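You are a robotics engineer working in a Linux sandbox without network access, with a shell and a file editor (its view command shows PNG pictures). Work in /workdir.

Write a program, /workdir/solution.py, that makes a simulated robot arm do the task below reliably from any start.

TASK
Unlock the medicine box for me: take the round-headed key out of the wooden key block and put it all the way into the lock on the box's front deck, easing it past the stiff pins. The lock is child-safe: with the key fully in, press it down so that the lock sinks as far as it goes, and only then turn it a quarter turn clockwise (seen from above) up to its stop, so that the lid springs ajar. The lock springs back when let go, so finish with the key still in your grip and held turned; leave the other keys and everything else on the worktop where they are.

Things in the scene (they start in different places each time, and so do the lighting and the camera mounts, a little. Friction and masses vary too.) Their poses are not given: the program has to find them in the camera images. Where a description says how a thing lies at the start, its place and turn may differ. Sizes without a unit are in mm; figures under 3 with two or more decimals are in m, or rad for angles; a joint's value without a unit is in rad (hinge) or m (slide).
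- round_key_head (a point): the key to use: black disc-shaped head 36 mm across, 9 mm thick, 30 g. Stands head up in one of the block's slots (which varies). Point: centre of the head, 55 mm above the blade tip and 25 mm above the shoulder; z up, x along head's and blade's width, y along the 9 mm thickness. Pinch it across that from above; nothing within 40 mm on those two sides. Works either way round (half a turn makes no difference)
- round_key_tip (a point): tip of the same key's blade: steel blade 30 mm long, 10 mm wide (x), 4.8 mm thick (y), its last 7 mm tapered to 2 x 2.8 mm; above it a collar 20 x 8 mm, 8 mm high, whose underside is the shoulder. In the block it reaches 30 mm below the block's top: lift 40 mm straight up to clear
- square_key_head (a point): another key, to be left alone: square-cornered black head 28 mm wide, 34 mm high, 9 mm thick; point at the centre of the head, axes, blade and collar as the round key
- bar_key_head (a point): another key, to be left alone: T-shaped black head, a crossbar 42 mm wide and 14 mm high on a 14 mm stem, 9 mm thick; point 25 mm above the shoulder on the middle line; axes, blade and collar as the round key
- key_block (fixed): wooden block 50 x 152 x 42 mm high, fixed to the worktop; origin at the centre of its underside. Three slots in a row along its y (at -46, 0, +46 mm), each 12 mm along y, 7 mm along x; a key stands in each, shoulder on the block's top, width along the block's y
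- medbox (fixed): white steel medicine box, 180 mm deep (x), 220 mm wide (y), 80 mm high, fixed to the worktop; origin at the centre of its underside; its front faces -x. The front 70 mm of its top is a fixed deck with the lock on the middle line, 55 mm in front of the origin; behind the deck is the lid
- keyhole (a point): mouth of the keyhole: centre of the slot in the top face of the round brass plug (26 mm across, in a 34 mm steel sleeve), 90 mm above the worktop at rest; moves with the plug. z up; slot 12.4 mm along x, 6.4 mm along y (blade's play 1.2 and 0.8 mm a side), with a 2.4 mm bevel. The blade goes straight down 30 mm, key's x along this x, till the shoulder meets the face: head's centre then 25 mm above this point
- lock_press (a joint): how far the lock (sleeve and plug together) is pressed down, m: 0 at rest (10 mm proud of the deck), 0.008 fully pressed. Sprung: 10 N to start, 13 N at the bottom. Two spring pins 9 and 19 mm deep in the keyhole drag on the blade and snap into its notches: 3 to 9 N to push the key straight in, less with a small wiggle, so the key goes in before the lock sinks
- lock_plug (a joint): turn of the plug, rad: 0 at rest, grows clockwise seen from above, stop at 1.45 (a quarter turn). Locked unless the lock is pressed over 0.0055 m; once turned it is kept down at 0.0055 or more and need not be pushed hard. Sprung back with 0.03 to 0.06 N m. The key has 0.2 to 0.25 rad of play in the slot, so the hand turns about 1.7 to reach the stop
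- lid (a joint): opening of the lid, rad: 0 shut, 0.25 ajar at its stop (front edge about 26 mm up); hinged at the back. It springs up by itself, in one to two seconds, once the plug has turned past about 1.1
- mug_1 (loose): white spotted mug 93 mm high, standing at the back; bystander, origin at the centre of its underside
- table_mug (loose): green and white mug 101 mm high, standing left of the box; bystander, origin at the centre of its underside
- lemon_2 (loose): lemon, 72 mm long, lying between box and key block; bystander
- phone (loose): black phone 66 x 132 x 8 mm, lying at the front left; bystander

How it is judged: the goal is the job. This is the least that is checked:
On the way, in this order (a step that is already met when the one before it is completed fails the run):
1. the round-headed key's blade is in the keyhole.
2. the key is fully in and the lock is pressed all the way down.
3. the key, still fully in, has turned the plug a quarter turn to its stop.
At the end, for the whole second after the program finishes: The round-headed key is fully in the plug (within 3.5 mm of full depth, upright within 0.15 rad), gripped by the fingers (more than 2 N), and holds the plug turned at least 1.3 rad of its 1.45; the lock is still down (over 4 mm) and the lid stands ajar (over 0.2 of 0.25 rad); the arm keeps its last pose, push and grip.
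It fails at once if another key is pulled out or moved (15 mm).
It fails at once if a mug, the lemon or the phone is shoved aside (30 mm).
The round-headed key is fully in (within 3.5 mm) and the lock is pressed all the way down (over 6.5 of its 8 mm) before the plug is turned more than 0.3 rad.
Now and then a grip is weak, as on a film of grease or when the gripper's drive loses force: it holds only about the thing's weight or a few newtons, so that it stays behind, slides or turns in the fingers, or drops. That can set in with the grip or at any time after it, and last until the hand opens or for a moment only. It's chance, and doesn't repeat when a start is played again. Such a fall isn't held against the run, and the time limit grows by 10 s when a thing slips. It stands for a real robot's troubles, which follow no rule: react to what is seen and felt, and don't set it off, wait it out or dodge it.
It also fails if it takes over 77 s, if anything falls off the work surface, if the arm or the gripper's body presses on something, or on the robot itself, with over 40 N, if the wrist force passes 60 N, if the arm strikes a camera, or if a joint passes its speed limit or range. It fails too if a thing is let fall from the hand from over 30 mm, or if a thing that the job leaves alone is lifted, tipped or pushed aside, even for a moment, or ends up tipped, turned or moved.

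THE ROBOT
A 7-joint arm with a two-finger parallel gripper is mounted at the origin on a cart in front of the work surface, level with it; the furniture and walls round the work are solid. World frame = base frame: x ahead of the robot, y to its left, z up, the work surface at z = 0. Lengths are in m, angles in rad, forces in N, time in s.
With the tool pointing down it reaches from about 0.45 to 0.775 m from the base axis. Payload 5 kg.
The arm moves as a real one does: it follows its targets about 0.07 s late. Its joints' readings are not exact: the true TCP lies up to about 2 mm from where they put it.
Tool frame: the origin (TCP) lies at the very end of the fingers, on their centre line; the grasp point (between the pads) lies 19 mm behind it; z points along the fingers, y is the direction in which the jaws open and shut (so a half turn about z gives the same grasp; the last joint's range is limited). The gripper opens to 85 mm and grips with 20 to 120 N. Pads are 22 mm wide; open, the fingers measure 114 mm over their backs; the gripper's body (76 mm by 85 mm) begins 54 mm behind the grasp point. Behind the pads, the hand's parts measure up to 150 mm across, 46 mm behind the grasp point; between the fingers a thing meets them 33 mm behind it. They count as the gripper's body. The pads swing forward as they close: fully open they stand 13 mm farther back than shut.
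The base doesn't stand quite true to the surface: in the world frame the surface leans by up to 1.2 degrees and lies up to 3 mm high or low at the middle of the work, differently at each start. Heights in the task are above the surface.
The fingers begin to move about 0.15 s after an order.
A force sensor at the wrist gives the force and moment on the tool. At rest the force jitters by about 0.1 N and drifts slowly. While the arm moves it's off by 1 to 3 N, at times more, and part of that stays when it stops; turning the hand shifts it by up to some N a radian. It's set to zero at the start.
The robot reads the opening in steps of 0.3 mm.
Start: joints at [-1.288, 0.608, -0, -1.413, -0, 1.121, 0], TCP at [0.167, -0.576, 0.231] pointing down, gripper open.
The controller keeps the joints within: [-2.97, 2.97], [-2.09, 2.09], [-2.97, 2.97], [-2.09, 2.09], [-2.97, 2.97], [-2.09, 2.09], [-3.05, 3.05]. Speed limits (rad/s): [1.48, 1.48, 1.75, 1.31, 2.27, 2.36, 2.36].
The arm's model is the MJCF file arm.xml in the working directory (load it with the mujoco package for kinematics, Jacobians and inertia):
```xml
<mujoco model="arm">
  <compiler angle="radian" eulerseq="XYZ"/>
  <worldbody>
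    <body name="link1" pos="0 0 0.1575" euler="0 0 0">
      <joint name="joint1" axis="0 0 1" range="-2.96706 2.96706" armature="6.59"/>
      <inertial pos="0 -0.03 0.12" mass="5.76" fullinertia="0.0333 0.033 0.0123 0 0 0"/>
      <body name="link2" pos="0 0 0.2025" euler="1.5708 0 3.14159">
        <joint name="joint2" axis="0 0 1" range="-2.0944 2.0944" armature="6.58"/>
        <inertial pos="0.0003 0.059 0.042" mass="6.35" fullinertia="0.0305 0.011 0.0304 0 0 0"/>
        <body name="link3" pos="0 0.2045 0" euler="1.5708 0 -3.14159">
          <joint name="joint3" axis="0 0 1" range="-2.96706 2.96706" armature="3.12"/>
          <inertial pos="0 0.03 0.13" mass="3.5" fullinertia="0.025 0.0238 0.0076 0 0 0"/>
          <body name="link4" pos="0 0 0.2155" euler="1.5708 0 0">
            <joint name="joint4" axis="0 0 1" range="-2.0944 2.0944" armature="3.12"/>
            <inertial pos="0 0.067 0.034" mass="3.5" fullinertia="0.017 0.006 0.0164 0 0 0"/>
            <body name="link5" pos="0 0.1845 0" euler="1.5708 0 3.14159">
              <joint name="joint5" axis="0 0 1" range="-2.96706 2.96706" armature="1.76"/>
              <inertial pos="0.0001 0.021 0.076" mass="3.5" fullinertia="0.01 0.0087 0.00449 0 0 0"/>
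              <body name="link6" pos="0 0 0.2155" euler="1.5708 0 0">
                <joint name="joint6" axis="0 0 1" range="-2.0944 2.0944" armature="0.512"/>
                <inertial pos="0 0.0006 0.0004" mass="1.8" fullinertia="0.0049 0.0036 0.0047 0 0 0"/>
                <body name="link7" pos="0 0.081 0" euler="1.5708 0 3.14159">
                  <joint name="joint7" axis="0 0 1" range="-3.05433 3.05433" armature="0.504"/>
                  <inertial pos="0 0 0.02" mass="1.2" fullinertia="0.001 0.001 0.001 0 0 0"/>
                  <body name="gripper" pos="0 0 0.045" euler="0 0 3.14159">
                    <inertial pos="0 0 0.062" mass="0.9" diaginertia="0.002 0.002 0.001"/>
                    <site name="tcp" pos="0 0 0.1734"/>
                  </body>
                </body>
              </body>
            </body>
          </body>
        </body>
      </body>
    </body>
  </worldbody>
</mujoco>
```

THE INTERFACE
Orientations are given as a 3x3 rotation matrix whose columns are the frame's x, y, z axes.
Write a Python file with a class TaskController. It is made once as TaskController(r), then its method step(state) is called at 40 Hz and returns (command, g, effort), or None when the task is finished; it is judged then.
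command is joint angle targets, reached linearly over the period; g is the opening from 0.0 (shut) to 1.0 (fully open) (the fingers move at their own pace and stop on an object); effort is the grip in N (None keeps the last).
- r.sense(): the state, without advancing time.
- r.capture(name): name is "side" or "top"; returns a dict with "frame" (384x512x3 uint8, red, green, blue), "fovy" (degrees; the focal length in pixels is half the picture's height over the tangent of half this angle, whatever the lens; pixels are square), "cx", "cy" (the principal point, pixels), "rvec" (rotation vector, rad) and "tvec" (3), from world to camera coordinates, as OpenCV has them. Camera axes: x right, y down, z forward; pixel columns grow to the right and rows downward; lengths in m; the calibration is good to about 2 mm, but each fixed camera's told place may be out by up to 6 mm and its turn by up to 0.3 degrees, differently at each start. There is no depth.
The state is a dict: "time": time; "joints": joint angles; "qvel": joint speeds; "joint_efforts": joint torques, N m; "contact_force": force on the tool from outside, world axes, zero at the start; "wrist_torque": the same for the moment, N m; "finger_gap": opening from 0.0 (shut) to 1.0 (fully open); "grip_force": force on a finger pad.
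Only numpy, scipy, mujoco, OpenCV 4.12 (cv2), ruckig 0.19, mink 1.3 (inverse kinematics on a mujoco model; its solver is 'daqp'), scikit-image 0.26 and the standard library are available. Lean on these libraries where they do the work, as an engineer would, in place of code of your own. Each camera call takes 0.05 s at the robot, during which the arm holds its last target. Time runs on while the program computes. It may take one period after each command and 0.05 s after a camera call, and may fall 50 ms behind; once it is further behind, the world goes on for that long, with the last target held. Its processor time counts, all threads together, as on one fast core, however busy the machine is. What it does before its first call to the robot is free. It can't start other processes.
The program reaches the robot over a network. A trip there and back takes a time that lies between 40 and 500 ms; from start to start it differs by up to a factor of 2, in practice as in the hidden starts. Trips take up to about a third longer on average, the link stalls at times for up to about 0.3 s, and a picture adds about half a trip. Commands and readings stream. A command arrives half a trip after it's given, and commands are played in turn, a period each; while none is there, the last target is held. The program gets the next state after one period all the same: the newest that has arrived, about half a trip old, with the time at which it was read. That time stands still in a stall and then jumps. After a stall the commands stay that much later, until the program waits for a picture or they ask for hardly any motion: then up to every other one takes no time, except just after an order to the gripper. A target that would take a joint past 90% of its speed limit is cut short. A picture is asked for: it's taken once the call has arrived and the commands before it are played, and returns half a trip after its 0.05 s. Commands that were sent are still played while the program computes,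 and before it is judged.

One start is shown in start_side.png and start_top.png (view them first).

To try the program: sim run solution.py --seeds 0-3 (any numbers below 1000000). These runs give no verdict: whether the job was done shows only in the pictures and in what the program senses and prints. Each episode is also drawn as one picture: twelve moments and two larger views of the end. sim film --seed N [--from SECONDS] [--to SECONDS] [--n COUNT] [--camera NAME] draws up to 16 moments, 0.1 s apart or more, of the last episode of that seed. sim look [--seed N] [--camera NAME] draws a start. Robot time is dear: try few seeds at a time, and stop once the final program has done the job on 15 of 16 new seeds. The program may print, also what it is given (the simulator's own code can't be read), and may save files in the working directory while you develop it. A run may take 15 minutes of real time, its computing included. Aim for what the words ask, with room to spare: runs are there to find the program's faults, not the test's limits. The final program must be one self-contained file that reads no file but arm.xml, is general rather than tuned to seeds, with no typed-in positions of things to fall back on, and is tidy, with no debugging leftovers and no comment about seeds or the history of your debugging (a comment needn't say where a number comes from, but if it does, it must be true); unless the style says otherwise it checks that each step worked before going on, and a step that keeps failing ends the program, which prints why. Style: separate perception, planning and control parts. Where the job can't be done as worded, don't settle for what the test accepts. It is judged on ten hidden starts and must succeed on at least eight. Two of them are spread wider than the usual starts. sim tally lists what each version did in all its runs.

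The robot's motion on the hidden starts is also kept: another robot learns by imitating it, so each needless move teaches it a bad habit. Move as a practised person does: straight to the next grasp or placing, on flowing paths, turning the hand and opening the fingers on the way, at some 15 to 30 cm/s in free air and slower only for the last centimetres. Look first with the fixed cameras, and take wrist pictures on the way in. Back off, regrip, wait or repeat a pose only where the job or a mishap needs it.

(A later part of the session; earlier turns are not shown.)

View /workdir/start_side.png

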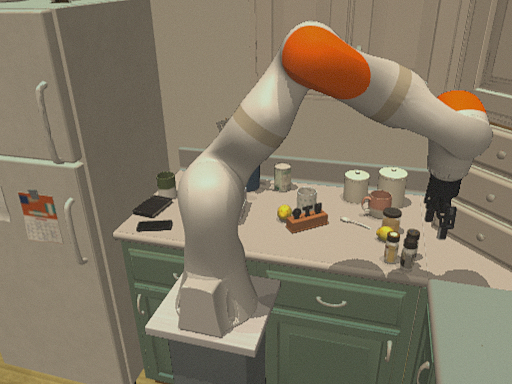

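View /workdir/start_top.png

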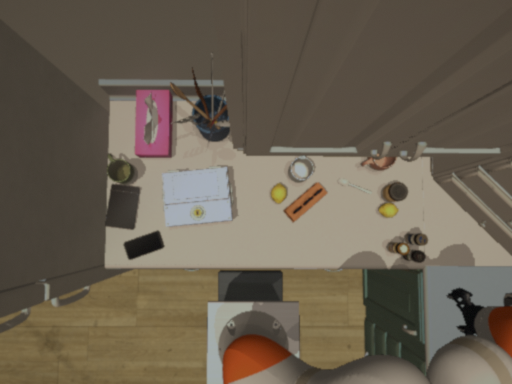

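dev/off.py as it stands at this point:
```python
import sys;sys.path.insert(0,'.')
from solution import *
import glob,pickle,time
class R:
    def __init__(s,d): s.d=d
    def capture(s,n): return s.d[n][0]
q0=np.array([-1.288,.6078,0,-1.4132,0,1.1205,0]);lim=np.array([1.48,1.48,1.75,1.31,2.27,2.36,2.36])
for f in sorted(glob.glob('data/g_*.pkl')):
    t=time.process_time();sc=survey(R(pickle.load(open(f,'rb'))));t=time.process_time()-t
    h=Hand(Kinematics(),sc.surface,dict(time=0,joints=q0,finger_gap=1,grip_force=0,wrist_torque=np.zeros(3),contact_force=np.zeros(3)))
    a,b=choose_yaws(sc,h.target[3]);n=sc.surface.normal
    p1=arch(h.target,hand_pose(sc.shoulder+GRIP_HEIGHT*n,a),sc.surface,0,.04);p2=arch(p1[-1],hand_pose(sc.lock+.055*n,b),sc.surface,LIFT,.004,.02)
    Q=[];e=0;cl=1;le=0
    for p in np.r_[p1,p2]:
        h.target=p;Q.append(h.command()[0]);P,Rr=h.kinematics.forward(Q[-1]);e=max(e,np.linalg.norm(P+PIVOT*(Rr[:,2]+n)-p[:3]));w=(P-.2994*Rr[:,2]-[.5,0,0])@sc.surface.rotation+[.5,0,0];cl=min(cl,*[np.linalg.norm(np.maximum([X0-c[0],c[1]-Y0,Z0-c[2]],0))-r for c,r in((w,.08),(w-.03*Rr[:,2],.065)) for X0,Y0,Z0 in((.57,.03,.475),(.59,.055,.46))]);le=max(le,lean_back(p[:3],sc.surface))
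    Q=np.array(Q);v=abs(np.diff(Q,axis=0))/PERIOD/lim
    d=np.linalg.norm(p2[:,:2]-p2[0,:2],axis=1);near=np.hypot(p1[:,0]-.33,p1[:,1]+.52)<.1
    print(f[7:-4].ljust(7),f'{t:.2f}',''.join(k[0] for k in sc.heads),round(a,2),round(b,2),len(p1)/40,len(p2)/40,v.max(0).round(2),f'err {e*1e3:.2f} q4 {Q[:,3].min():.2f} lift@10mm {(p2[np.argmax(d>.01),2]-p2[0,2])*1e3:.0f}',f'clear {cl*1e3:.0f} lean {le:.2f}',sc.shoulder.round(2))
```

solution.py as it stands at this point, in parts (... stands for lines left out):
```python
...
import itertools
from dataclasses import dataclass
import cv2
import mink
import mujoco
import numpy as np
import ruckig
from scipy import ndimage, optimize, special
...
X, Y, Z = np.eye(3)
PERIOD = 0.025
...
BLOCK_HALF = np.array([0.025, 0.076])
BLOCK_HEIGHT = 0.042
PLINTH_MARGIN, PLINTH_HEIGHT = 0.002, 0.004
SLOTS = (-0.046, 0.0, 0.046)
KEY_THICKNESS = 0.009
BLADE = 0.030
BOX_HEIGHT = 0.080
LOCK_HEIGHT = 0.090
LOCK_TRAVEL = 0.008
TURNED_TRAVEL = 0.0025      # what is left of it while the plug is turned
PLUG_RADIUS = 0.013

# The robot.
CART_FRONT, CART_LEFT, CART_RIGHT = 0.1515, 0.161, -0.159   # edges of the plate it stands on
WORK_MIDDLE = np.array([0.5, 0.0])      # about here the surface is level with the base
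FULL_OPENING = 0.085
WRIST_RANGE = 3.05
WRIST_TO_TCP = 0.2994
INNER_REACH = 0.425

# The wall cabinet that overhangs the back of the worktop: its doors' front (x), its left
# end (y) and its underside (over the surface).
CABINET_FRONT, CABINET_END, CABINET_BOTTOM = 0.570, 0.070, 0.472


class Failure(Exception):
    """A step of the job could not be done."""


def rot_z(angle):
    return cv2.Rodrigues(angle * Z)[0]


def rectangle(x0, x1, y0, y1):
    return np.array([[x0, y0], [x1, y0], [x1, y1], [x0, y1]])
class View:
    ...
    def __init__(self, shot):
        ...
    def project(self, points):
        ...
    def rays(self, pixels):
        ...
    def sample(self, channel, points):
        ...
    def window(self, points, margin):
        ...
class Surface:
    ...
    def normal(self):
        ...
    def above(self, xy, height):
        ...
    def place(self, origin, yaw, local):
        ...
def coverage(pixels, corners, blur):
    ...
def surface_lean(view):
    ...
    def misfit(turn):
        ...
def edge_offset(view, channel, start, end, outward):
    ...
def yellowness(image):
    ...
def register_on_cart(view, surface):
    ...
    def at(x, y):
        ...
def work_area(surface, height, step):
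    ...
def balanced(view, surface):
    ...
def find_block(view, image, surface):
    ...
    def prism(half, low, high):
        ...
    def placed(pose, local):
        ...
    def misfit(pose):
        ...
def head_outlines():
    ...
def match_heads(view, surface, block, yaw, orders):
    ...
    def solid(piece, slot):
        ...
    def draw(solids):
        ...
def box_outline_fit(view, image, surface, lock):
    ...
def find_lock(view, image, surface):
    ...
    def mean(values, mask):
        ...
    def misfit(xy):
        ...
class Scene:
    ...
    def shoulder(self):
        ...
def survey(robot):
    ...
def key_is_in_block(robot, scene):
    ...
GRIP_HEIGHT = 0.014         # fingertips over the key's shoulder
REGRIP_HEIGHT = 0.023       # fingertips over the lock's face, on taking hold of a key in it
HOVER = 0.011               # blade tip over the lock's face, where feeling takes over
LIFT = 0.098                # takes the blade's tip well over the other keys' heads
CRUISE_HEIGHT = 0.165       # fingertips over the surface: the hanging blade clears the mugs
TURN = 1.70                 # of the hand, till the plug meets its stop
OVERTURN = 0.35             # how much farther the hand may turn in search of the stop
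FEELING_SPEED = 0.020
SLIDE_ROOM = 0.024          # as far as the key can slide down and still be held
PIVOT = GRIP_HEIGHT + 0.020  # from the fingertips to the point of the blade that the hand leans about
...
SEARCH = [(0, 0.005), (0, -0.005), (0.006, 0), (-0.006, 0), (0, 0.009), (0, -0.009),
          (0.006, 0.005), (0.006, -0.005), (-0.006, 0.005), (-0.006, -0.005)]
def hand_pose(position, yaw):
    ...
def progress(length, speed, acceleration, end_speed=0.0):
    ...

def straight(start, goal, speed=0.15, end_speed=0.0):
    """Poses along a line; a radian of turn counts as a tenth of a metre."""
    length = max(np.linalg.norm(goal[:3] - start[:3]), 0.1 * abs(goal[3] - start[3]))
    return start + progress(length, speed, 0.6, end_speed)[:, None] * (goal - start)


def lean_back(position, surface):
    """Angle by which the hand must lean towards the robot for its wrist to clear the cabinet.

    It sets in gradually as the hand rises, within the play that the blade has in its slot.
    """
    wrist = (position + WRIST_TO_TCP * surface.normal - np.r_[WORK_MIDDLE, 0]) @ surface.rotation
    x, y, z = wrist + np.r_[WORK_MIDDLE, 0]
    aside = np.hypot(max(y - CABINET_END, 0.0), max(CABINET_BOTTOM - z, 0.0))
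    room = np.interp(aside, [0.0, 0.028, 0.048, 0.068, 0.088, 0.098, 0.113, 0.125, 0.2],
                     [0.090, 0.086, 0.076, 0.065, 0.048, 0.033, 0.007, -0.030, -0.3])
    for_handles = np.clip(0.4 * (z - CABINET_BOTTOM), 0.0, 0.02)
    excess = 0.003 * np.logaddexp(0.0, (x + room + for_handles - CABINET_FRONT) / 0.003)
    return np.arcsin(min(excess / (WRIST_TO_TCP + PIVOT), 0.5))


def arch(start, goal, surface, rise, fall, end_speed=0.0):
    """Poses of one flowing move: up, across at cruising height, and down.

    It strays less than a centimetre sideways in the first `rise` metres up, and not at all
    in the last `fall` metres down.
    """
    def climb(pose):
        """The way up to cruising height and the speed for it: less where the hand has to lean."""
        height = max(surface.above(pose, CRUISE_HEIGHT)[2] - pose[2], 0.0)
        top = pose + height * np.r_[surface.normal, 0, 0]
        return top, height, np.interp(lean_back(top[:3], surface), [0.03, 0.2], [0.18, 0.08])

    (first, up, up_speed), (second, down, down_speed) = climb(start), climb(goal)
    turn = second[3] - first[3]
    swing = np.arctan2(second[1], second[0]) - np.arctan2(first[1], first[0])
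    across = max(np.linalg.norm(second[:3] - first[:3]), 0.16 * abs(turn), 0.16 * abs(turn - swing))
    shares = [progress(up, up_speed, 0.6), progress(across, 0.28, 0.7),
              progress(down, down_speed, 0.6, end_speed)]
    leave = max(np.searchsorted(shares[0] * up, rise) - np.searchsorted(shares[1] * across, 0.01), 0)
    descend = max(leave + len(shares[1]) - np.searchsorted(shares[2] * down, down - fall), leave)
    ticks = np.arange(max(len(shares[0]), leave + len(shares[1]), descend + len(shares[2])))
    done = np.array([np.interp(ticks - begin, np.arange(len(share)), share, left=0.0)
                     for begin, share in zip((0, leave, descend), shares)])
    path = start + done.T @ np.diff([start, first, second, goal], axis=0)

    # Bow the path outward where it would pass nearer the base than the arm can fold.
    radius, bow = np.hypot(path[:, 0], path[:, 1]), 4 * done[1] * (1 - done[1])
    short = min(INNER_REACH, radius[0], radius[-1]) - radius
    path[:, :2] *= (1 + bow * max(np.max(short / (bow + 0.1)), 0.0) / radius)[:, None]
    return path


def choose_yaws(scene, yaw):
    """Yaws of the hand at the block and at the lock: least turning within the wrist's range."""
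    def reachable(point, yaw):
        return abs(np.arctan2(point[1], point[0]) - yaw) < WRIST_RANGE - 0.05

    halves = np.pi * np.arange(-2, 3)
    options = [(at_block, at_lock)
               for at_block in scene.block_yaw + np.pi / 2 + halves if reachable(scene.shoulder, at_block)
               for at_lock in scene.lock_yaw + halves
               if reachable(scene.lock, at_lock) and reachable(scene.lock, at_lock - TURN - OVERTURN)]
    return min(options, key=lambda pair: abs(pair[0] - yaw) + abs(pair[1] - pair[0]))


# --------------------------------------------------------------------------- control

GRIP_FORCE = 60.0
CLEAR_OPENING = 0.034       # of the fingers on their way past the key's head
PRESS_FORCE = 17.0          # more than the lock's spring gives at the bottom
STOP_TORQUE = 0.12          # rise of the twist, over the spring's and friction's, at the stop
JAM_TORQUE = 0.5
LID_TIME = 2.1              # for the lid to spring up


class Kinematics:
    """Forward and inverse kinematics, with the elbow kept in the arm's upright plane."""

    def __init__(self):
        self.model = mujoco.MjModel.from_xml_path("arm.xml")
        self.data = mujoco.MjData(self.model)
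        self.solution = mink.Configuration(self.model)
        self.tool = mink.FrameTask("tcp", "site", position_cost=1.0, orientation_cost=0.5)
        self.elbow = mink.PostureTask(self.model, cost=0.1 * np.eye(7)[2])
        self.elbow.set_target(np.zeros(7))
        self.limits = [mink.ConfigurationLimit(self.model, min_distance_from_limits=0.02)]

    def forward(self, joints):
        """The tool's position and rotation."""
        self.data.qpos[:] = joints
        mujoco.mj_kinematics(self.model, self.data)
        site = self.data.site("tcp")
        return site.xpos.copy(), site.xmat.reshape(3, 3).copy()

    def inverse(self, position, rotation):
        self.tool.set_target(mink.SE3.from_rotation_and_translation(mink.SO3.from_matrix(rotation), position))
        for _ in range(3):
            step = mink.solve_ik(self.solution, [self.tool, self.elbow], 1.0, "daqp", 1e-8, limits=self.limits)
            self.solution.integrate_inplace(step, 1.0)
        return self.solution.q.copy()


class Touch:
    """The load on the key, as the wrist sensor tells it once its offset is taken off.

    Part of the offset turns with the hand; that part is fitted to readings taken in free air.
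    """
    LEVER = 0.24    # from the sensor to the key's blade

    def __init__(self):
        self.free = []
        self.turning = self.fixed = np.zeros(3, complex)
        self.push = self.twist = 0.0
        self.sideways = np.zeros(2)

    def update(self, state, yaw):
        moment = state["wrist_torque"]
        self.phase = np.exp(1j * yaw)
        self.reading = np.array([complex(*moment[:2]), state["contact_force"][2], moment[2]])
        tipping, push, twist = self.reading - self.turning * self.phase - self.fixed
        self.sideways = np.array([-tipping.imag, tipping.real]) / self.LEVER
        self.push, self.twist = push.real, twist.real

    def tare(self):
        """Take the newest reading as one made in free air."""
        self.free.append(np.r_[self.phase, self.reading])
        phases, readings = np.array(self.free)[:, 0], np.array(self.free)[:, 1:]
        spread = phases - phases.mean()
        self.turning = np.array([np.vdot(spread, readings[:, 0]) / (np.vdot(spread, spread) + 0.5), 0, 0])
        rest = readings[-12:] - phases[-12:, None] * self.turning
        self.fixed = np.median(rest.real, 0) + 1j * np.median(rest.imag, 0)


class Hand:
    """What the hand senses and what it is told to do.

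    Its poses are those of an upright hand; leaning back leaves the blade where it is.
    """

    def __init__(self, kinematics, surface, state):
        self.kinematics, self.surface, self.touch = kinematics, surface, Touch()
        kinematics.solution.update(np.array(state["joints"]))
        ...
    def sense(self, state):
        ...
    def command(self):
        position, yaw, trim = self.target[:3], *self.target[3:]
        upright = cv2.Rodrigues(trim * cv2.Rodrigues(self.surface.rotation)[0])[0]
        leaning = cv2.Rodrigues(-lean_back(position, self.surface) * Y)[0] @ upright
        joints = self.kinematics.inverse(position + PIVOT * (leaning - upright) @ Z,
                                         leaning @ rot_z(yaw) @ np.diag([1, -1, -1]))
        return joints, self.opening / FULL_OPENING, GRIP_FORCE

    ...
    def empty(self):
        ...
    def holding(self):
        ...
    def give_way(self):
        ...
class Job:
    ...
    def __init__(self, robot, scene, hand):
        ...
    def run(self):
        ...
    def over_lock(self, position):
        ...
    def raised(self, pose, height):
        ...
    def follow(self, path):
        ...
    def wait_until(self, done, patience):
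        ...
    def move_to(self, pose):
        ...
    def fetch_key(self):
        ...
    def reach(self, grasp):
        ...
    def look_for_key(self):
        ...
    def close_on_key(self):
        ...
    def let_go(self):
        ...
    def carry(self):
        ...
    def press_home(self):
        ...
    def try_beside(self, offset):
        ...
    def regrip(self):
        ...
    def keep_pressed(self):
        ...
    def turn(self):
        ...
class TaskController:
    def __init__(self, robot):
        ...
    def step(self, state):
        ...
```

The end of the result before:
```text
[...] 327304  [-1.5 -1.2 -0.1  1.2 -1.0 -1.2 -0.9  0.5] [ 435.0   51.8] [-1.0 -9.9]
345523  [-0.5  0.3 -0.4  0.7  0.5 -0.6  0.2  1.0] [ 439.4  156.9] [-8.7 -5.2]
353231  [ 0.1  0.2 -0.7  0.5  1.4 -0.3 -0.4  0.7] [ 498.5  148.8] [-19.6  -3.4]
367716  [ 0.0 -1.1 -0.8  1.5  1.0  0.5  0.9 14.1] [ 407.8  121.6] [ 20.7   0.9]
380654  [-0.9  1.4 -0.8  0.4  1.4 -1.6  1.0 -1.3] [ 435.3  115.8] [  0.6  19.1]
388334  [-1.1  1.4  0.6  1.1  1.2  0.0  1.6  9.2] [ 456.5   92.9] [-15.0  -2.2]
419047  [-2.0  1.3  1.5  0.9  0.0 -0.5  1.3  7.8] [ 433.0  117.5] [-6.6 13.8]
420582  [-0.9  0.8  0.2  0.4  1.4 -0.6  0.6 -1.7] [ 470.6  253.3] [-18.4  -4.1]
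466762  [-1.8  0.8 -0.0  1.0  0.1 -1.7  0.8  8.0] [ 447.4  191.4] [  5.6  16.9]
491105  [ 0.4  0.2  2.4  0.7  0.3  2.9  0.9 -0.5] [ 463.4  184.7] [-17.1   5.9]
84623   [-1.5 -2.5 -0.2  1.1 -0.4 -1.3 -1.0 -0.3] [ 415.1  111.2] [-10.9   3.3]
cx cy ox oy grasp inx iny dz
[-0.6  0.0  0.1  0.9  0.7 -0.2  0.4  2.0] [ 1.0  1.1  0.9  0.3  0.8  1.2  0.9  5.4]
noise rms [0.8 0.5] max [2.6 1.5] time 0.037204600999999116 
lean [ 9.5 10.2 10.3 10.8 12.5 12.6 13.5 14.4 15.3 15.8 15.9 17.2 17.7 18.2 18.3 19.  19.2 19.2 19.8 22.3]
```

```bash
cd /workdir; cp /tmp/a.py solution.py; python - <<'E'
exec(open('dev/ed.py').read())
between("def lean_back","def arch(",'''def needed_lean(position, surface):
    """Rotation vector by which the hand must lean for its wrist to be where it can be.

    The wrist has to stay clear of the wall cabinet, and as far from the shoulder as the folded
    elbow puts it. The lean sets in gradually, within the play that the blade has in a slot.
    """
    def soft(excess, scale):
        return scale * np.logaddexp(0.0, excess / scale)

    wrist, middle = position + WRIST_TO_TCP * surface.normal, np.r_[WORK_MIDDLE, 0]
    x, y, z = (wrist - middle) @ surface.rotation + middle
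    aside = np.hypot(max(y - CABINET_END, 0.0), max(CABINET_BOTTOM - z, 0.0))
    room = np.interp(aside, *WRIST_ROOM) + np.clip(0.4 * (z - CABINET_BOTTOM), 0.0, HANDLE_ROOM)
    back = soft(x + room - CABINET_FRONT, 0.003)
    out = soft(FOLDED_REACH - np.linalg.norm(wrist - SHOULDER), 0.002)
    shift = out * position / np.hypot(*position[:2]) - back * X
    return np.cross(Z, shift) / (WRIST_TO_TCP + PIVOT)


''')
rep("np.interp(lean_back(top[:3], surface), [0.03, 0.2], [0.18, 0.08])","np.interp(lean, [0.03, 0.2], [0.18, 0.08])")
rep("        return top, height, np","        lean = np.linalg.norm(needed_lean(top[:3], surface))\n        return top, height, np")
rep("cv2.Rodrigues(-lean_back(position, self.surface) * Y)[0]","cv2.Rodrigues(needed_lean(position, self.surface))[0]")
rep("INNER_REACH = 0.425\n","SHOULDER = np.array([0.0, 0.0, 0.36])\nFOLDED_REACH = 0.416                    # from shoulder to wrist, with the elbow near its limit\n")
rep("min(INNER_REACH, radius[0]","min(FOLDED_REACH + 0.01, radius[0]")
rep("min_distance_from_limits=0.02","min_distance_from_limits=0.008")
rep("""0.570, 0.070, 0.472
""","""0.570, 0.070, 0.472
# How far the wrist's centre must stay in front of the doors (second row) when it is so far
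# below or beside the cabinet (first row), and how much more up by the doors' handles.
WRIST_ROOM = ([0.0, 0.028, 0.048, 0.068, 0.088, 0.098, 0.113, 0.125, 0.2],
              [0.090, 0.086, 0.076, 0.065, 0.048, 0.033, 0.007, -0.030, -0.3])
HANDLE_ROOM = 0.02
""")
rep("leaning back leaves","leaning leaves")
save()
E
sed -i 's/lean_back(p\[:3\],sc.surface)/np.linalg.norm(needed_lean(p[:3],sc.surface))/' dev/off.py; python dev/off.py | cut -c14-170
(cat solution.py dev/wrap.py; echo "FOLDED_REACH=0.447") > dev/inj.py; sim run dev/inj.py --seeds 3 | grep -v drawn; cat solution.py
```

```text
rsb -1.66 -0.19 2.55 2.875 [0.43 0.24 0.   0.38 0.01 0.17 0.34] err 0.54 q4 -1.97 lift@10mm 99 clear 41 lean 0.00 [ 0.44 -0.25  0.04]
sbr -1.72 -0.13 2.775 2.35 [0.41 0.27 0.   0.35 0.03 0.15 0.39] err 0.63 q4 -1.96 lift@10mm 99 clear 10 lean 0.02 [ 0.49 -0.2   0.04]
rsb -1.61 -0.04 2.6 2.425 [0.44 0.24 0.   0.4  0.01 0.18 0.33] err 0.66 q4 -2.00 lift@10mm 99 clear 68 lean 0.00 [ 0.42 -0.22  0.04]
bsr -1.77 -0.23 2.525 2.525 [0.44 0.25 0.   0.43 0.   0.19 0.39] err 0.33 q4 -2.02 lift@10mm 99 clear 54 lean 0.00 [ 0.4  -0.23  0.04]
rbs -1.0 -0.07 3.1 2.9 [0.37 0.23 0.   0.33 0.16 0.37 0.16] err 0.34 q4 -1.99 lift@10mm 98 clear 10 lean 0.22 [ 0.56 -0.22  0.04]
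srb -1.27 0.15 2.65 2.55 [0.43 0.25 0.   0.4  0.   0.17 0.24] err 0.34 q4 -1.97 lift@10mm 99 clear 52 lean 0.00 [ 0.44 -0.21  0.04]
rbs -1.75 0.22 2.525 2.9 [0.38 0.24 0.   0.38 0.04 0.22 0.34] err 0.61 q4 -1.83 lift@10mm 99 clear 10 lean 0.04 [ 0.49 -0.31  0.04]
brs -1.85 0.05 2.725 2.425 [0.45 0.25 0.   0.38 0.01 0.16 0.45] err 0.74 q4 -2.05 lift@10mm 99 clear 26 lean 0.00 [ 0.47 -0.2   0.04]
brs -1.77 -0.1 2.175 2.8 [0.47 0.25 0.   0.44 0.01 0.21 0.39] err 0.65 q4 -2.02 lift@10mm 102 clear 58 lean 0.00 [ 0.34 -0.3   0.04]
bsr -1.73 -0.21 2.45 2.6 [0.41 0.23 0.   0.33 0.01 0.16 0.36] err 0.52 q4 -1.93 lift@10mm 99 clear 38 lean 0.00 [ 0.44 -0.29  0.04]
rbs -1.5 -0.22 2.575 2.875 [0.44 0.25 0.   0.39 0.01 0.18 0.29] err 0.56 q4 -2.00 lift@10mm 99 clear 54 lean 0.00 [ 0.43 -0.23  0.04]
rbs -1.52 -0.25 2.45 2.75 [0.43 0.23 0.   0.34 0.01 0.15 0.28] err 0.50 q4 -1.97 lift@10mm 99 clear 38 lean 0.00 [ 0.45 -0.3   0.04]
rbs -1.64 -0.05 2.25 2.65 [0.42 0.23 0.   0.32 0.01 0.17 0.33] err 0.46 q4 -1.96 lift@10mm 99 clear 37 lean 0.00 [ 0.41 -0.33  0.04]
rsb -1.77 -0.11 1.95 3.575 [0.46 0.22 0.   0.37 0.01 0.19 0.44] err 0.64 q4 -2.00 lift@10mm 99 clear 52 lean 0.00 [ 0.33 -0.38  0.05]
bsr -1.48 -0.06 2.425 2.8 [0.42 0.24 0.   0.38 0.01 0.18 0.29] err 0.42 q4 -1.95 lift@10mm 99 clear 31 lean 0.00 [ 0.41 -0.27  0.04]
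sbr -1.83 -0.21 2.75 2.675 [0.41 0.24 0.   0.35 0.01 0.16 0.36] err 0.65 q4 -1.92 lift@10mm 99 clear 12 lean 0.00 [ 0.48 -0.21  0.04]
rbs -1.63 0.18 2.525 2.65 [0.44 0.26 0.   0.44 0.   0.19 0.35] err 0.43 q4 -2.00 lift@10mm 99 clear 41 lean 0.00 [ 0.4  -0.23  0.04]
brs -2.24 -0.12 2.6 2.8 [0.4  0.23 0.   0.33 0.01 0.16 0.48] err 0.61 q4 -1.88 lift@10mm 99 clear 26 lean 0.00 [ 0.47 -0.25  0.04]
srb -1.48 -0.21 2.35 2.7 [0.47 0.25 0.   0.43 0.01 0.2  0.3 ] err 0.54 q4 -2.03 lift@10mm 102 clear 64 lean 0.00 [ 0.38 -0.27  0.04]
rbs -1.68 -0.04 2.025 3.075 [0.46 0.21 0.   0.32 0.   0.16 0.37] err 0.39 q4 -2.01 lift@10mm 99 clear 67 lean 0.00 [ 0.38 -0.4   0.04]
seed 3: ran (14.85 s, 0.14 s of it while the program computed)
  peaks (forces smoothed over 0.04 s; joint_speed as a share of its limit): {'wrist_N': 25.41, 'joint_speed': 0.59}
  printed:
    The key is in the lock, pressed down and held turned against the stop.
    367716 reach@0.5[1,0,0.02] close_on_key@3.3[2,9,0.02] carry@3.8[1,2,0.02] press_home@6.3[16,2,0.02] turn@9.4[27,4,0.31]
    block [ 0.466 -0.202  0.041] -0.28 lock [0.408 0.122 0.088] 0.05 grasp [ 1.  0. 14.] in [-0.4  0.   8. ] end [-0.   0.5  7.4] turn 1.80 tw 0.29 push 17.4 side [-1.6  0.6] gap 7.7 sq 63
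1 run
"""Unlock the medicine box: fetch the round-headed key, push it home, press the lock, turn it.

Perception finds the things in the two fixed cameras, planning lays out the hand's paths,
and control plays them and feels its way in the lock. Units are m, rad, N and s.
"""
import itertools
from dataclasses import dataclass

import cv2
import mink
import mujoco
import numpy as np
import ruckig
from scipy import ndimage, optimize, special

cv2.setNumThreads(1)

X, Y, Z = np.eye(3)
PERIOD = 0.025

# Sizes of the things.
BLOCK_HALF = np.array([0.025, 0.076])
BLOCK_HEIGHT = 0.042
PLINTH_MARGIN, PLINTH_HEIGHT = 0.002, 0.004
SLOTS = (-0.046, 0.0, 0.046)
KEY_THICKNESS = 0.009
BLADE = 0.030
BOX_HEIGHT = 0.080
LOCK_HEIGHT = 0.090
LOCK_TRAVEL = 0.008
TURNED_TRAVEL = 0.0025      # what is left of it while the plug is turned
PLUG_RADIUS = 0.013

# The robot.
CART_FRONT, CART_LEFT, CART_RIGHT = 0.1515, 0.161, -0.159   # edges of the plate it stands on
WORK_MIDDLE = np.array([0.5, 0.0])      # about here the surface is level with the base
FULL_OPENING = 0.085
WRIST_RANGE = 3.05
WRIST_TO_TCP = 0.2994
SHOULDER = np.array([0.0, 0.0, 0.36])
FOLDED_REACH = 0.416                    # from shoulder to wrist, with the elbow near its limit

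# The wall cabinet that overhangs the back of the worktop: its doors' front (x), its left
# end (y) and its underside (over the surface).
CABINET_FRONT, CABINET_END, CABINET_BOTTOM = 0.570, 0.070, 0.472
# How far the wrist's centre must stay in front of the doors (second row) when it is so far
# below or beside the cabinet (first row), and how much more up by the doors' handles.
WRIST_ROOM = ([0.0, 0.028, 0.048, 0.068, 0.088, 0.098, 0.113, 0.125, 0.2],
              [0.090, 0.086, 0.076, 0.065, 0.048, 0.033, 0.007, -0.030, -0.3])
HANDLE_ROOM = 0.02


class Failure(Exception):
    """A step of the job could not be done."""


def rot_z(angle):
    return cv2.Rodrigues(angle * Z)[0]


def rectangle(x0, x1, y0, y1):
    return np.array([[x0, y0], [x1, y0], [x1, y1], [x0, y1]])


# --------------------------------------------------------------------------- perception

class View:
    """A picture with its pinhole model."""

    def __init__(self, shot):
        self.image = shot["frame"].astype(np.float32)
        self.focal = self.image.shape[0] / 2 / np.tan(np.radians(shot["fovy"]) / 2)
        self.centre = np.array([shot["cx"], shot["cy"]])
        self.rotation = cv2.Rodrigues(np.asarray(shot["rvec"], float))[0]
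        self.origin = -self.rotation.T @ np.asarray(shot["tvec"], float)

    def project(self, points):
        local = (np.asarray(points) - self.origin) @ self.rotation.T
        return local[..., :2] / local[..., 2:] * self.focal + self.centre

    def rays(self, pixels):
        flat = (np.asarray(pixels, float) - self.centre) / self.focal
        return np.concatenate([flat, np.ones_like(flat[..., :1])], -1) @ self.rotation

    def sample(self, channel, points):
        """Values of an image at the pictures of a 2-D array of world points."""
        uv = self.project(points).astype(np.float32)
        return cv2.remap(channel, uv, None, cv2.INTER_LINEAR, borderMode=cv2.BORDER_REPLICATE)

    def window(self, points, margin):
        """Slices and pixel coordinates of the patch round some world points."""
        uv = self.project(points).reshape(-1, 2)
        lo = np.maximum(uv.min(0) - margin, 0).astype(int)
        hi = np.minimum(uv.max(0) + margin + 1, self.image.shape[1::-1]).astype(int)
        grid = np.stack(np.meshgrid(np.arange(lo[0], hi[0]), np.arange(lo[1], hi[1])), -1)
        return (slice(lo[1], hi[1]), slice(lo[0], hi[0])), grid.astype(float)


@dataclass
class Surface:
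    """The worktop's plane in the world frame."""
    rotation: np.ndarray

    @property
    def normal(self):
        return self.rotation[:, 2]

    def above(self, xy, height):
        """The points at xy that lie a given height over the surface."""
        xy = np.asarray(xy, float)[..., :2]
        z = height - (xy - WORK_MIDDLE) @ self.normal[:2] / self.normal[2]
        return np.concatenate([xy, np.asarray(z)[..., None]], -1)

    def place(self, origin, yaw, local):
        return origin + np.asarray(local) @ (self.rotation @ rot_z(yaw)).T


def coverage(pixels, corners, blur):
    """How much of each pixel the blurred convex hull of some image points covers."""
    hull = corners[cv2.convexHull(corners.astype(np.float32), returnPoints=False)[:, 0]]
    along = np.roll(hull, -1, 0) - hull
    inward = along[:, ::-1] * [-1, 1] / np.linalg.norm(along, axis=1, keepdims=True)
    depth = pixels @ inward.T - (hull * inward).sum(1)
    return special.ndtr(depth.min(-1) / blur)


def surface_lean(view):
    """Rotation of the room in the world frame, from the furniture's square edges."""
    grey = cv2.GaussianBlur(view.image.mean(2), (0, 0), 0.7)
    grey = cv2.convertScaleAbs(grey, alpha=255 / np.percentile(grey, 95))
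    ends = cv2.createLineSegmentDetector().detect(grey)[0].reshape(-1, 2, 2)
    length = np.linalg.norm(ends[:, 0] - ends[:, 1], axis=1)
    ends, length = ends[length > 25], length[length > 25]
    rays = view.rays(ends)
    planes = np.cross(rays[:, 0], rays[:, 1])
    planes /= np.linalg.norm(planes, axis=1, keepdims=True)
    noise = np.hypot(0.0015, 1.5 / length ** 1.5)

    def misfit(turn):
        """How far each edge is from running along the nearest of the turned room's axes."""
        return np.abs(planes + np.cross(planes, turn)).min(1) / noise

    limit = np.array([0.028, 0.028, 0.008])
    guesses = itertools.product(*[np.linspace(-0.024, 0.024, 13)] * 2, [0.0])
    turn = min(guesses, key=lambda guess: np.minimum(misfit(guess), 3.0).sum())
    turn = optimize.least_squares(misfit, turn, bounds=(-limit, limit), loss="cauchy", x_scale=0.01).x
    return cv2.Rodrigues(turn * [1, 1, 0])[0]


def edge_offset(view, channel, start, end, outward):
    """How far outward of a world line the image rises most steeply."""
    steps = np.linspace(-0.022, 0.022, 89)
    points = np.linspace(start, end, 50)[:, None] + steps[:, None] * outward
    slope = ndimage.gaussian_filter1d(view.sample(channel, points), 4, axis=1, order=1)
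    near = np.abs(steps - steps[slope.mean(0).argmax()]) < 0.008
    slope = slope[:, near]
    weight = np.clip(slope - 0.3 * slope.max(1, keepdims=True), 0, None) + 1e-9
    return np.mean(weight @ steps[near] / weight.sum(1))


def yellowness(image):
    return image[..., :2].mean(-1) - image[..., 2]


def register_on_cart(view, surface):
    """Shift the top camera so that the plate the robot stands on lies where it should."""
    def at(x, y):
        return surface.above([x, y], 0.0)

    floor = yellowness(view.image)
    left = edge_offset(view, floor, at(-0.03, CART_LEFT), at(0.135, CART_LEFT), Y)
    right = edge_offset(view, floor, at(-0.03, CART_RIGHT), at(0.135, CART_RIGHT), -Y)
    ahead = edge_offset(view, -view.image.mean(2), at(CART_FRONT, -0.1), at(CART_FRONT, 0.1), X)
    if abs(left + right) < 0.007:
        view.origin[1] -= (left - right) / 2
    if abs(ahead) < 0.018:
        view.origin[0] -= ahead


def work_area(surface, height, step):
    """A grid of points over the part of the surface that lies before the robot."""
    xs, ys = np.arange(0.24, 0.80, step), np.arange(-0.62, 0.62, step)
    return surface.above(np.stack(np.meshgrid(xs, ys, indexing="ij"), -1), height)


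def balanced(view, surface):
    """The picture in units of the worktop's own colour."""
    colours = view.sample(view.image, work_area(surface, 0.0, 0.01)).reshape(-1, 3)
    light = colours[colours.sum(1) > np.median(colours.sum(1))]
    return view.image / np.median(light, 0)


def find_block(view, image, surface):
    """Origin and yaw of the key block."""
    step = 0.004
    grid = work_area(surface, BLOCK_HEIGHT, step)
    red, green, blue = np.moveaxis(image, -1, 0)
    hue = np.minimum(red - green, 2 * (green - blue)) / (red + 0.1)
    wood = view.sample(np.clip(hue / 0.15, 0, 1), grid)
    offsets = np.stack(np.meshgrid(*[np.arange(-25, 26) * step] * 2, indexing="ij"), -1)
    best = (-np.inf,)
    for yaw in np.arange(-np.pi / 2, np.pi / 2, 0.1):
        outside = (np.abs(offsets @ rot_z(yaw)[:2, :2]) - BLOCK_HALF).max(-1)
        body, rim = outside < 0, (outside > 0.004) & (outside < 0.018)
        score = cv2.filter2D(wood, -1, body / body.sum() - rim / rim.sum())
        best = max(best, (score.max(), score.argmax(), yaw))
    score, index, yaw = best
    if score < 0.35:
        raise Failure("the key block is not in sight")

    def prism(half, low, high):
        flat = rectangle(-half[0], half[0], -half[1], half[1])
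        return np.array([[x, y, z] for z in (low, high) for x, y in flat])

    def placed(pose, local):
        return surface.place(surface.above(pose, 0.0), pose[2], local)

    body = prism(BLOCK_HALF, 0.0, BLOCK_HEIGHT)
    plinth = prism(BLOCK_HALF + PLINTH_MARGIN, 0.0, PLINTH_HEIGHT)
    keys = prism([0.006, 0.067], BLOCK_HEIGHT, BLOCK_HEIGHT + 0.043)
    pose = np.r_[grid.reshape(-1, 3)[index, :2], yaw]
    patch, pixels = view.window(placed(pose, body), 6)
    clear = coverage(pixels, view.project(placed(pose, keys)), 2.0) < 0.2
    pixels, seen = pixels[clear], (red - blue)[patch][clear]

    def misfit(pose):
        top, whole, foot = (coverage(pixels, view.project(placed(pose, part)), 0.75)
                            for part in (body[4:], body, plinth))
        layers = np.c_[top, whole - top, np.clip(foot - whole, 0, 1), np.ones_like(top)]
        return layers @ np.linalg.lstsq(layers, seen, rcond=None)[0] - seen

    pose = optimize.least_squares(misfit, pose, x_scale=[0.001, 0.001, 0.02], loss="soft_l1",
                                  f_scale=0.04, xtol=1e-4, max_nfev=15).x
    return surface.above(pose[:2], 0.0), pose[2]


def head_outlines():
    """Convex pieces (width, height over the shoulder) of each key above the block."""
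    angles = np.linspace(0, 2 * np.pi, 16, endpoint=False)
    disc = 0.018 * np.c_[np.cos(angles), np.sin(angles)] + [0, 0.025]
    collar = rectangle(-0.010, 0.010, 0.0, 0.008)
    return {"round": [collar, disc],
            "square": [collar, rectangle(-0.014, 0.014, 0.008, 0.042)],
            "bar": [collar, rectangle(-0.007, 0.007, 0.008, 0.030),
                    rectangle(-0.021, 0.021, 0.028, 0.042)]}


def match_heads(view, surface, block, yaw, orders):
    """Of some guesses at which head is in which slot (None: empty), the one that looks right."""
    zoom, reach = 3, 6

    def solid(piece, slot):
        return surface.place(block, yaw, [[side * KEY_THICKNESS / 2, slot + w, BLOCK_HEIGHT + h]
                                          for side in (-1, 1) for w, h in piece])

    row = solid(rectangle(-0.072, 0.072, 0.0, 0.049), 0.0)
    patch, pixels = view.window(row, reach + 1)
    light = view.image[patch].max(2)
    black, bright = np.percentile(light, [3, 35])
    dark = np.clip((bright - light) / (bright - black), 0, 1).astype(np.float32)
    dark = cv2.resize(dark, None, fx=zoom, fy=zoom, interpolation=cv2.INTER_LINEAR)

    def draw(solids):
        drawing = np.zeros(dark.shape, np.float32)
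        for corners in solids:
            uv = (view.project(corners) - pixels[0, 0] + 0.5) * zoom - 0.5
            cv2.fillConvexPoly(drawing, cv2.convexHull((uv * 16).astype(np.int32)), 1.0, shift=4)
        return drawing[reach * zoom:-reach * zoom, reach * zoom:-reach * zoom]

    outlines, mask, scores = head_outlines(), draw([row]), {}
    for order in orders:
        heads = draw(solid(piece, slot) for name, slot in zip(order, SLOTS) if name
                     for piece in outlines[name])
        match = cv2.matchTemplate(dark, cv2.GaussianBlur(heads, (0, 0), zoom / 2),
                                  cv2.TM_CCOEFF_NORMED, mask=mask)
< truncated lines 303-559 >
...       """Take the newest reading as one made in free air."""
        self.free.append(np.r_[self.phase, self.reading])
        phases, readings = np.array(self.free)[:, 0], np.array(self.free)[:, 1:]
        spread = phases - phases.mean()
        self.turning = np.array([np.vdot(spread, readings[:, 0]) / (np.vdot(spread, spread) + 0.5), 0, 0])
        rest = readings[-12:] - phases[-12:, None] * self.turning
        self.fixed = np.median(rest.real, 0) + 1j * np.median(rest.imag, 0)


class Hand:
    """What the hand senses and what it is told to do.

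    Its poses are those of an upright hand; leaning leaves the blade where it is.
    """

    def __init__(self, kinematics, surface, state):
        self.kinematics, self.surface, self.touch = kinematics, surface, Touch()
        kinematics.solution.update(np.array(state["joints"]))
        position, rotation = kinematics.forward(state["joints"])
        self.target = np.r_[position, np.arctan2(rotation[1, 0], rotation[0, 0]), 0.0]
        self.opening = CLEAR_OPENING
        self.sense(state)

    def sense(self, state):
        position, rotation = self.kinematics.forward(state["joints"])
        self.position = position + PIVOT * (rotation[:, 2] + self.surface.normal)
        yaw = np.arctan2(rotation[1, 0], rotation[0, 0])
        self.yaw = yaw + 2 * np.pi * np.round((self.target[3] - yaw) / (2 * np.pi))
        self.time = state["time"]
        self.gap, self.squeeze = state["finger_gap"] * FULL_OPENING, state["grip_force"]
        self.touch.update(state, self.yaw)

    def command(self):
        position, yaw, trim = self.target[:3], *self.target[3:]
        upright = cv2.Rodrigues(trim * cv2.Rodrigues(self.surface.rotation)[0])[0]
        leaning = cv2.Rodrigues(needed_lean(position, self.surface))[0] @ upright
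        joints = self.kinematics.inverse(position + PIVOT * (leaning - upright) @ Z,
                                         leaning @ rot_z(yaw) @ np.diag([1, -1, -1]))
        return joints, self.opening / FULL_OPENING, GRIP_FORCE

    @property
    def empty(self):
        return self.gap < KEY_THICKNESS / 2

    @property
    def holding(self):
        return not self.empty and self.gap < KEY_THICKNESS + 0.002 and self.squeeze > GRIP_FORCE / 2

    def give_way(self):
        """Move the target sideways towards where the key would be free of load.

        That place is reckoned from the measured position, so a late reading cannot overshoot it.
        """
        load = np.linalg.norm(self.touch.sideways)
        if load > 1.0:
            direction = self.touch.sideways / load
            ahead = (self.position - self.target[:3])[:2] @ direction + 0.00015 * (load - 1.0)
            self.target[:2] += direction * np.clip(0.25 * ahead, 0.0, 0.015 * PERIOD)


class Job:
    """The steps of the job. Each is a generator that yields once a period."""

    def __init__(self, robot, scene, hand):
        self.robot, self.scene, self.hand, self.touch = robot, scene, hand, hand.touch
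        self.surface, self.up = scene.surface, scene.surface.normal
        self.block_yaw, self.lock_yaw = choose_yaws(scene, hand.target[3])
        self.grip_height = GRIP_HEIGHT
        self.travel = LOCK_TRAVEL   # the least that the lock gives before it bottoms
        self.clear = None           # height of the hand over the lock above which the blade is free
        self.bottom = None          # height of the hand with the lock pressed all the way down

    def run(self):
        yield from self.fetch_key()
        places, regrips = iter(SEARCH), 0
        while True:
            outcome = yield from self.press_home()
            if outcome == "missed":
                yield from self.try_beside(next(places, None))
            elif outcome == "home" and (yield from self.turn()):
                return
            elif regrips < 3:
                regrips += 1
                yield from self.regrip()
            else:
                raise Failure("the key cannot be pressed home and turned")

    def over_lock(self, position):
        return (position[:3] - self.scene.lock) @ self.up

    def raised(self, pose, height):
        return pose + height * np.r_[self.up, 0, 0]

    def follow(self, path):
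        for pose in path:
            self.hand.target = pose.copy()
            yield

    def wait_until(self, done, patience):
        for _ in range(int(patience / PERIOD)):
            if done():
                return True
            yield
        return False

    def move_to(self, pose):
        yield from self.follow(straight(self.hand.target, pose))
        yield from self.wait_until(lambda: np.linalg.norm(self.hand.position - pose[:3]) < 0.0015, 1.0)

    def fetch_key(self):
        """Take the key out of the block and bring it over the keyhole."""
        hand = self.hand
        grasp = hand_pose(self.scene.shoulder + GRIP_HEIGHT * self.up, self.block_yaw)
        yield from self.reach(grasp)
        for _ in range(5):
            yield from self.close_on_key()
            if (yield from self.carry()):
                return
            if hand.empty:
                yield from self.look_for_key()
                yield from self.reach(grasp)
            else:
                print("The grip has given way; taking it anew.")
                yield from self.let_go()
                yield from self.move_to(np.r_[hand.target[:2], grasp[2:]])
        raise Failure("the key cannot be lifted out of the block")

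    def reach(self, grasp):
        """Go to the key. The fingers are slow to start, so they get their order a little early."""
        path = arch(self.hand.target, grasp, self.surface, rise=0.0, fall=0.040)
        for tick, _ in enumerate(self.follow(path)):
            self.touch.tare()
            if tick >= len(path) - 4:
                self.hand.opening = 0.0
            yield

    def look_for_key(self):
        print("The key is not in the fingers; looking for it.")
        hand = self.hand
        hand.opening = CLEAR_OPENING
        climb = self.surface.above(hand.target, CRUISE_HEIGHT)[2] - hand.target[2]
        yield from self.follow(straight(hand.target, self.raised(hand.target, max(climb, 0.0))))
        if not key_is_in_block(self.robot, self.scene):
            raise Failure("the key has been dropped and lies where it cannot be pinched from above")

    def close_on_key(self):
        """Shut the fingers and let the key centre the hand; a feeble grip is taken anew."""
        hand = self.hand
        for _ in range(3):
            hand.opening, feeble = 0.0, 0.0
            for _ in range(int(2.0 / PERIOD)):
                if hand.gap > KEY_THICKNESS + 0.012:
                    self.touch.tare()
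                elif hand.gap < KEY_THICKNESS + 0.002 and not hand.holding:
                    feeble += PERIOD
                hand.give_way()
                if hand.empty or hand.holding and np.linalg.norm(self.touch.sideways) < 3.0:
                    return
                if feeble > 0.4:
                    break
                yield
            if hand.holding:
                return
            print("The grip is feeble; taking it anew.")
            yield from self.let_go()
        raise Failure("the fingers do not close firmly on the key")

    def let_go(self):
        self.hand.opening = KEY_THICKNESS + 0.014
        if not (yield from self.wait_until(lambda: self.hand.gap > KEY_THICKNESS + 0.008, 2.0)):
            raise Failure("the fingers do not open")

    def carry(self):
        """Draw the key out and bring it over the keyhole.

        Returns False if the grip gives way before the key has risen, or if the key leaves the
        fingers. Any other change of the grip's force tells that the key may have slid down,
        and it is carried higher by as much as it can have slid.
        """
        hand = self.hand
        hover = hand_pose(self.scene.lock + (GRIP_HEIGHT + BLADE + HOVER) * self.up, self.lock_yaw)
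        path = arch(hand.target, hover, self.surface, rise=LIFT, fall=0.010, end_speed=FEELING_SPEED)
        ramp = iter(SLIDE_ROOM * progress(SLIDE_ROOM, 0.1, 0.6))
        extra, stride, squeezes = 0.0, np.zeros(5), []
        for pose in path:
            if hand.empty:
                yield from self.follow(hand.target + np.cumsum(np.linspace(1, 0, 12))[:, None] * stride)
                return False
            if pose[2] - path[0, 2] < 0.008 and not hand.holding:
                return False
            squeezes.append(hand.squeeze)
            if np.ptp(squeezes[6:] or 0.0) > 2.5:
                extra = next(ramp, extra)
            pose = self.raised(pose, extra)
            stride, hand.target = pose - hand.target, pose
            if (hand.position - self.scene.shoulder) @ self.up > GRIP_HEIGHT + BLADE + 0.010:
                self.touch.tare()
            yield
        self.clear = GRIP_HEIGHT + BLADE + 0.005 + extra
        return True

    def press_home(self):
        """Push down till the lock is felt at the bottom of its travel.

        Returns "home", "missed" if the blade stands on the lock's face, or "slipped" if the
        key is in the keyhole but not where it belongs in the fingers.
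        Wherever the push is less than the lock's spring, the lock still has its travel ahead:
        the target goes no farther than that, however late the readings are, and then creeps.
        """
        hand, touch = self.hand, self.touch
        safe = min(self.over_lock(hand.target), self.clear) - self.travel
        speed, first_touch = FEELING_SPEED, -np.inf
        for _ in range(int(15.0 / PERIOD)):
            height, aim = self.over_lock(hand.position), self.over_lock(hand.target)
            if height > self.clear:
                touch.tare()
            elif touch.push > 1.8:
                first_touch = max(first_touch, height)
            if hand.empty or height < -0.0005:      # any lower, and the fingertips press the lock
                return "slipped"
            if touch.push > PRESS_FORCE:
                self.bottom, held_at = height, height + LOCK_TRAVEL
                past_pins = first_touch - height > LOCK_TRAVEL + 0.010
                if held_at > GRIP_HEIGHT + (BLADE if past_pins else BLADE - 0.012):
                    return "missed"
                return "home" if held_at < self.grip_height + 0.007 else "slipped"
            safe = min(safe, height - np.clip((10.5 - touch.push) / 375, 0.0, self.travel))
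            creep = 0.0025 if height - aim < 0.0009 else 0.0
            ease = np.interp(np.linalg.norm(touch.sideways), [4.0, 12.0], [1.0, 0.25])
            wanted = np.clip((aim - max(safe, -0.002)) / 0.08, creep, FEELING_SPEED * ease)
            speed = min(wanted, speed + 0.004)
            hand.target = self.raised(hand.target, -speed * PERIOD)
            if height < self.clear:
                hand.give_way()
            yield
        raise Failure("the key does not go down")

    def try_beside(self, offset):
        """Lift the blade off the lock's face and bring it over the next place to try."""
        if offset is None:
            raise Failure("the blade does not find the keyhole")
        print("The blade has missed the keyhole; trying beside it.")
        hand = self.hand
        height = self.bottom + LOCK_TRAVEL + 0.004
        yield from self.follow(straight(hand.target, self.raised(hand.target, height - self.over_lock(hand.target))))
        beside = self.surface.place(self.scene.lock, self.scene.lock_yaw, [*offset, height])
        yield from self.move_to(hand_pose(beside, self.lock_yaw))
        self.clear = height

    def regrip(self):
        """Let go of the key as it stands in the lock and take a fresh hold on its head."""
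        print("The key has slipped in the fingers; gripping it anew.")
        hand = self.hand
        if self.lock_yaw - hand.target[3] > 0.01:
            self.travel = TURNED_TRAVEL     # friction may keep the plug from springing all the way back
            for pose in straight(hand.target, hand_pose(hand.target[:3], self.lock_yaw)):
                hand.target[3] = pose[3]
                hand.give_way()
                yield
        yield from self.let_go()
        yield from self.move_to(self.raised(hand.target, REGRIP_HEIGHT - self.over_lock(hand.target)))
        self.grip_height = REGRIP_HEIGHT
        yield from self.close_on_key()
        if hand.empty:
            raise Failure("the key has been dropped and does not stand in the lock")

    def keep_pressed(self):
        """Hold the lock on its bottom with a light push, and stay centred on the plug."""
        hand = self.hand
        eased = self.over_lock(hand.position) - 0.0003 + (self.touch.push - PRESS_FORCE) / 55000
        hand.target = self.raised(hand.target, 0.1 * (max(eased, self.bottom - 0.0009) - self.over_lock(hand.target)))
        hand.give_way()

    def turn(self):
        """Turn the key to the plug's stop and hold it while the lid rises; False if it slips."""
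        hand, touch = self.hand, self.touch
        brisk = TURN * progress(TURN, 1.4, 4.0, end_speed=0.35)
        angles = iter(np.r_[brisk, np.arange(TURN, TURN + OVERTURN, 0.35 * PERIOD)[1:]])
        running, stopped, lid_up = [], False, np.inf
        for _ in range(int(8.0 / PERIOD)):
            turned = self.lock_yaw - hand.yaw
            risen = turned < 0.6 and touch.push < PRESS_FORCE / 3
            jammed = turned < TURN - 0.3 and touch.twist > JAM_TORQUE
            if risen or jammed or not hand.holding:
                return False
            if turned < TURN - 0.1:
                running.append(touch.twist)
            resistance = touch.twist - np.median(running[-8:])
            stopped = stopped or turned > TURN and resistance > STOP_TORQUE
            if not stopped:
                hand.target[3] = self.lock_yaw - next(angles, TURN + OVERTURN)
            if turned > TURN - 0.3:
                lid_up = min(lid_up, hand.time + LID_TIME)
            if hand.time > lid_up:
                return stopped and resistance > STOP_TORQUE / 3
            self.keep_pressed()
            yield
        return False


class TaskController:
    def __init__(self, robot):
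        kinematics = Kinematics()
        self.steps = None
        try:
            scene = survey(robot)
            self.hand = Hand(kinematics, scene.surface, robot.sense())
            self.job = Job(robot, scene, self.hand)
            self.steps = self.job.run()
        except Failure as failure:
            print(f"Stopped: {failure}.")

    def step(self, state):
        if self.steps is None:
            return None
        self.hand.sense(state)
        try:
            next(self.steps)
            return self.hand.command()
        except StopIteration:
            print("The key is in the lock, pressed down and held turned against the stop.")
        except Failure as failure:
            print(f"Stopped: {failure}.")
        return None
```

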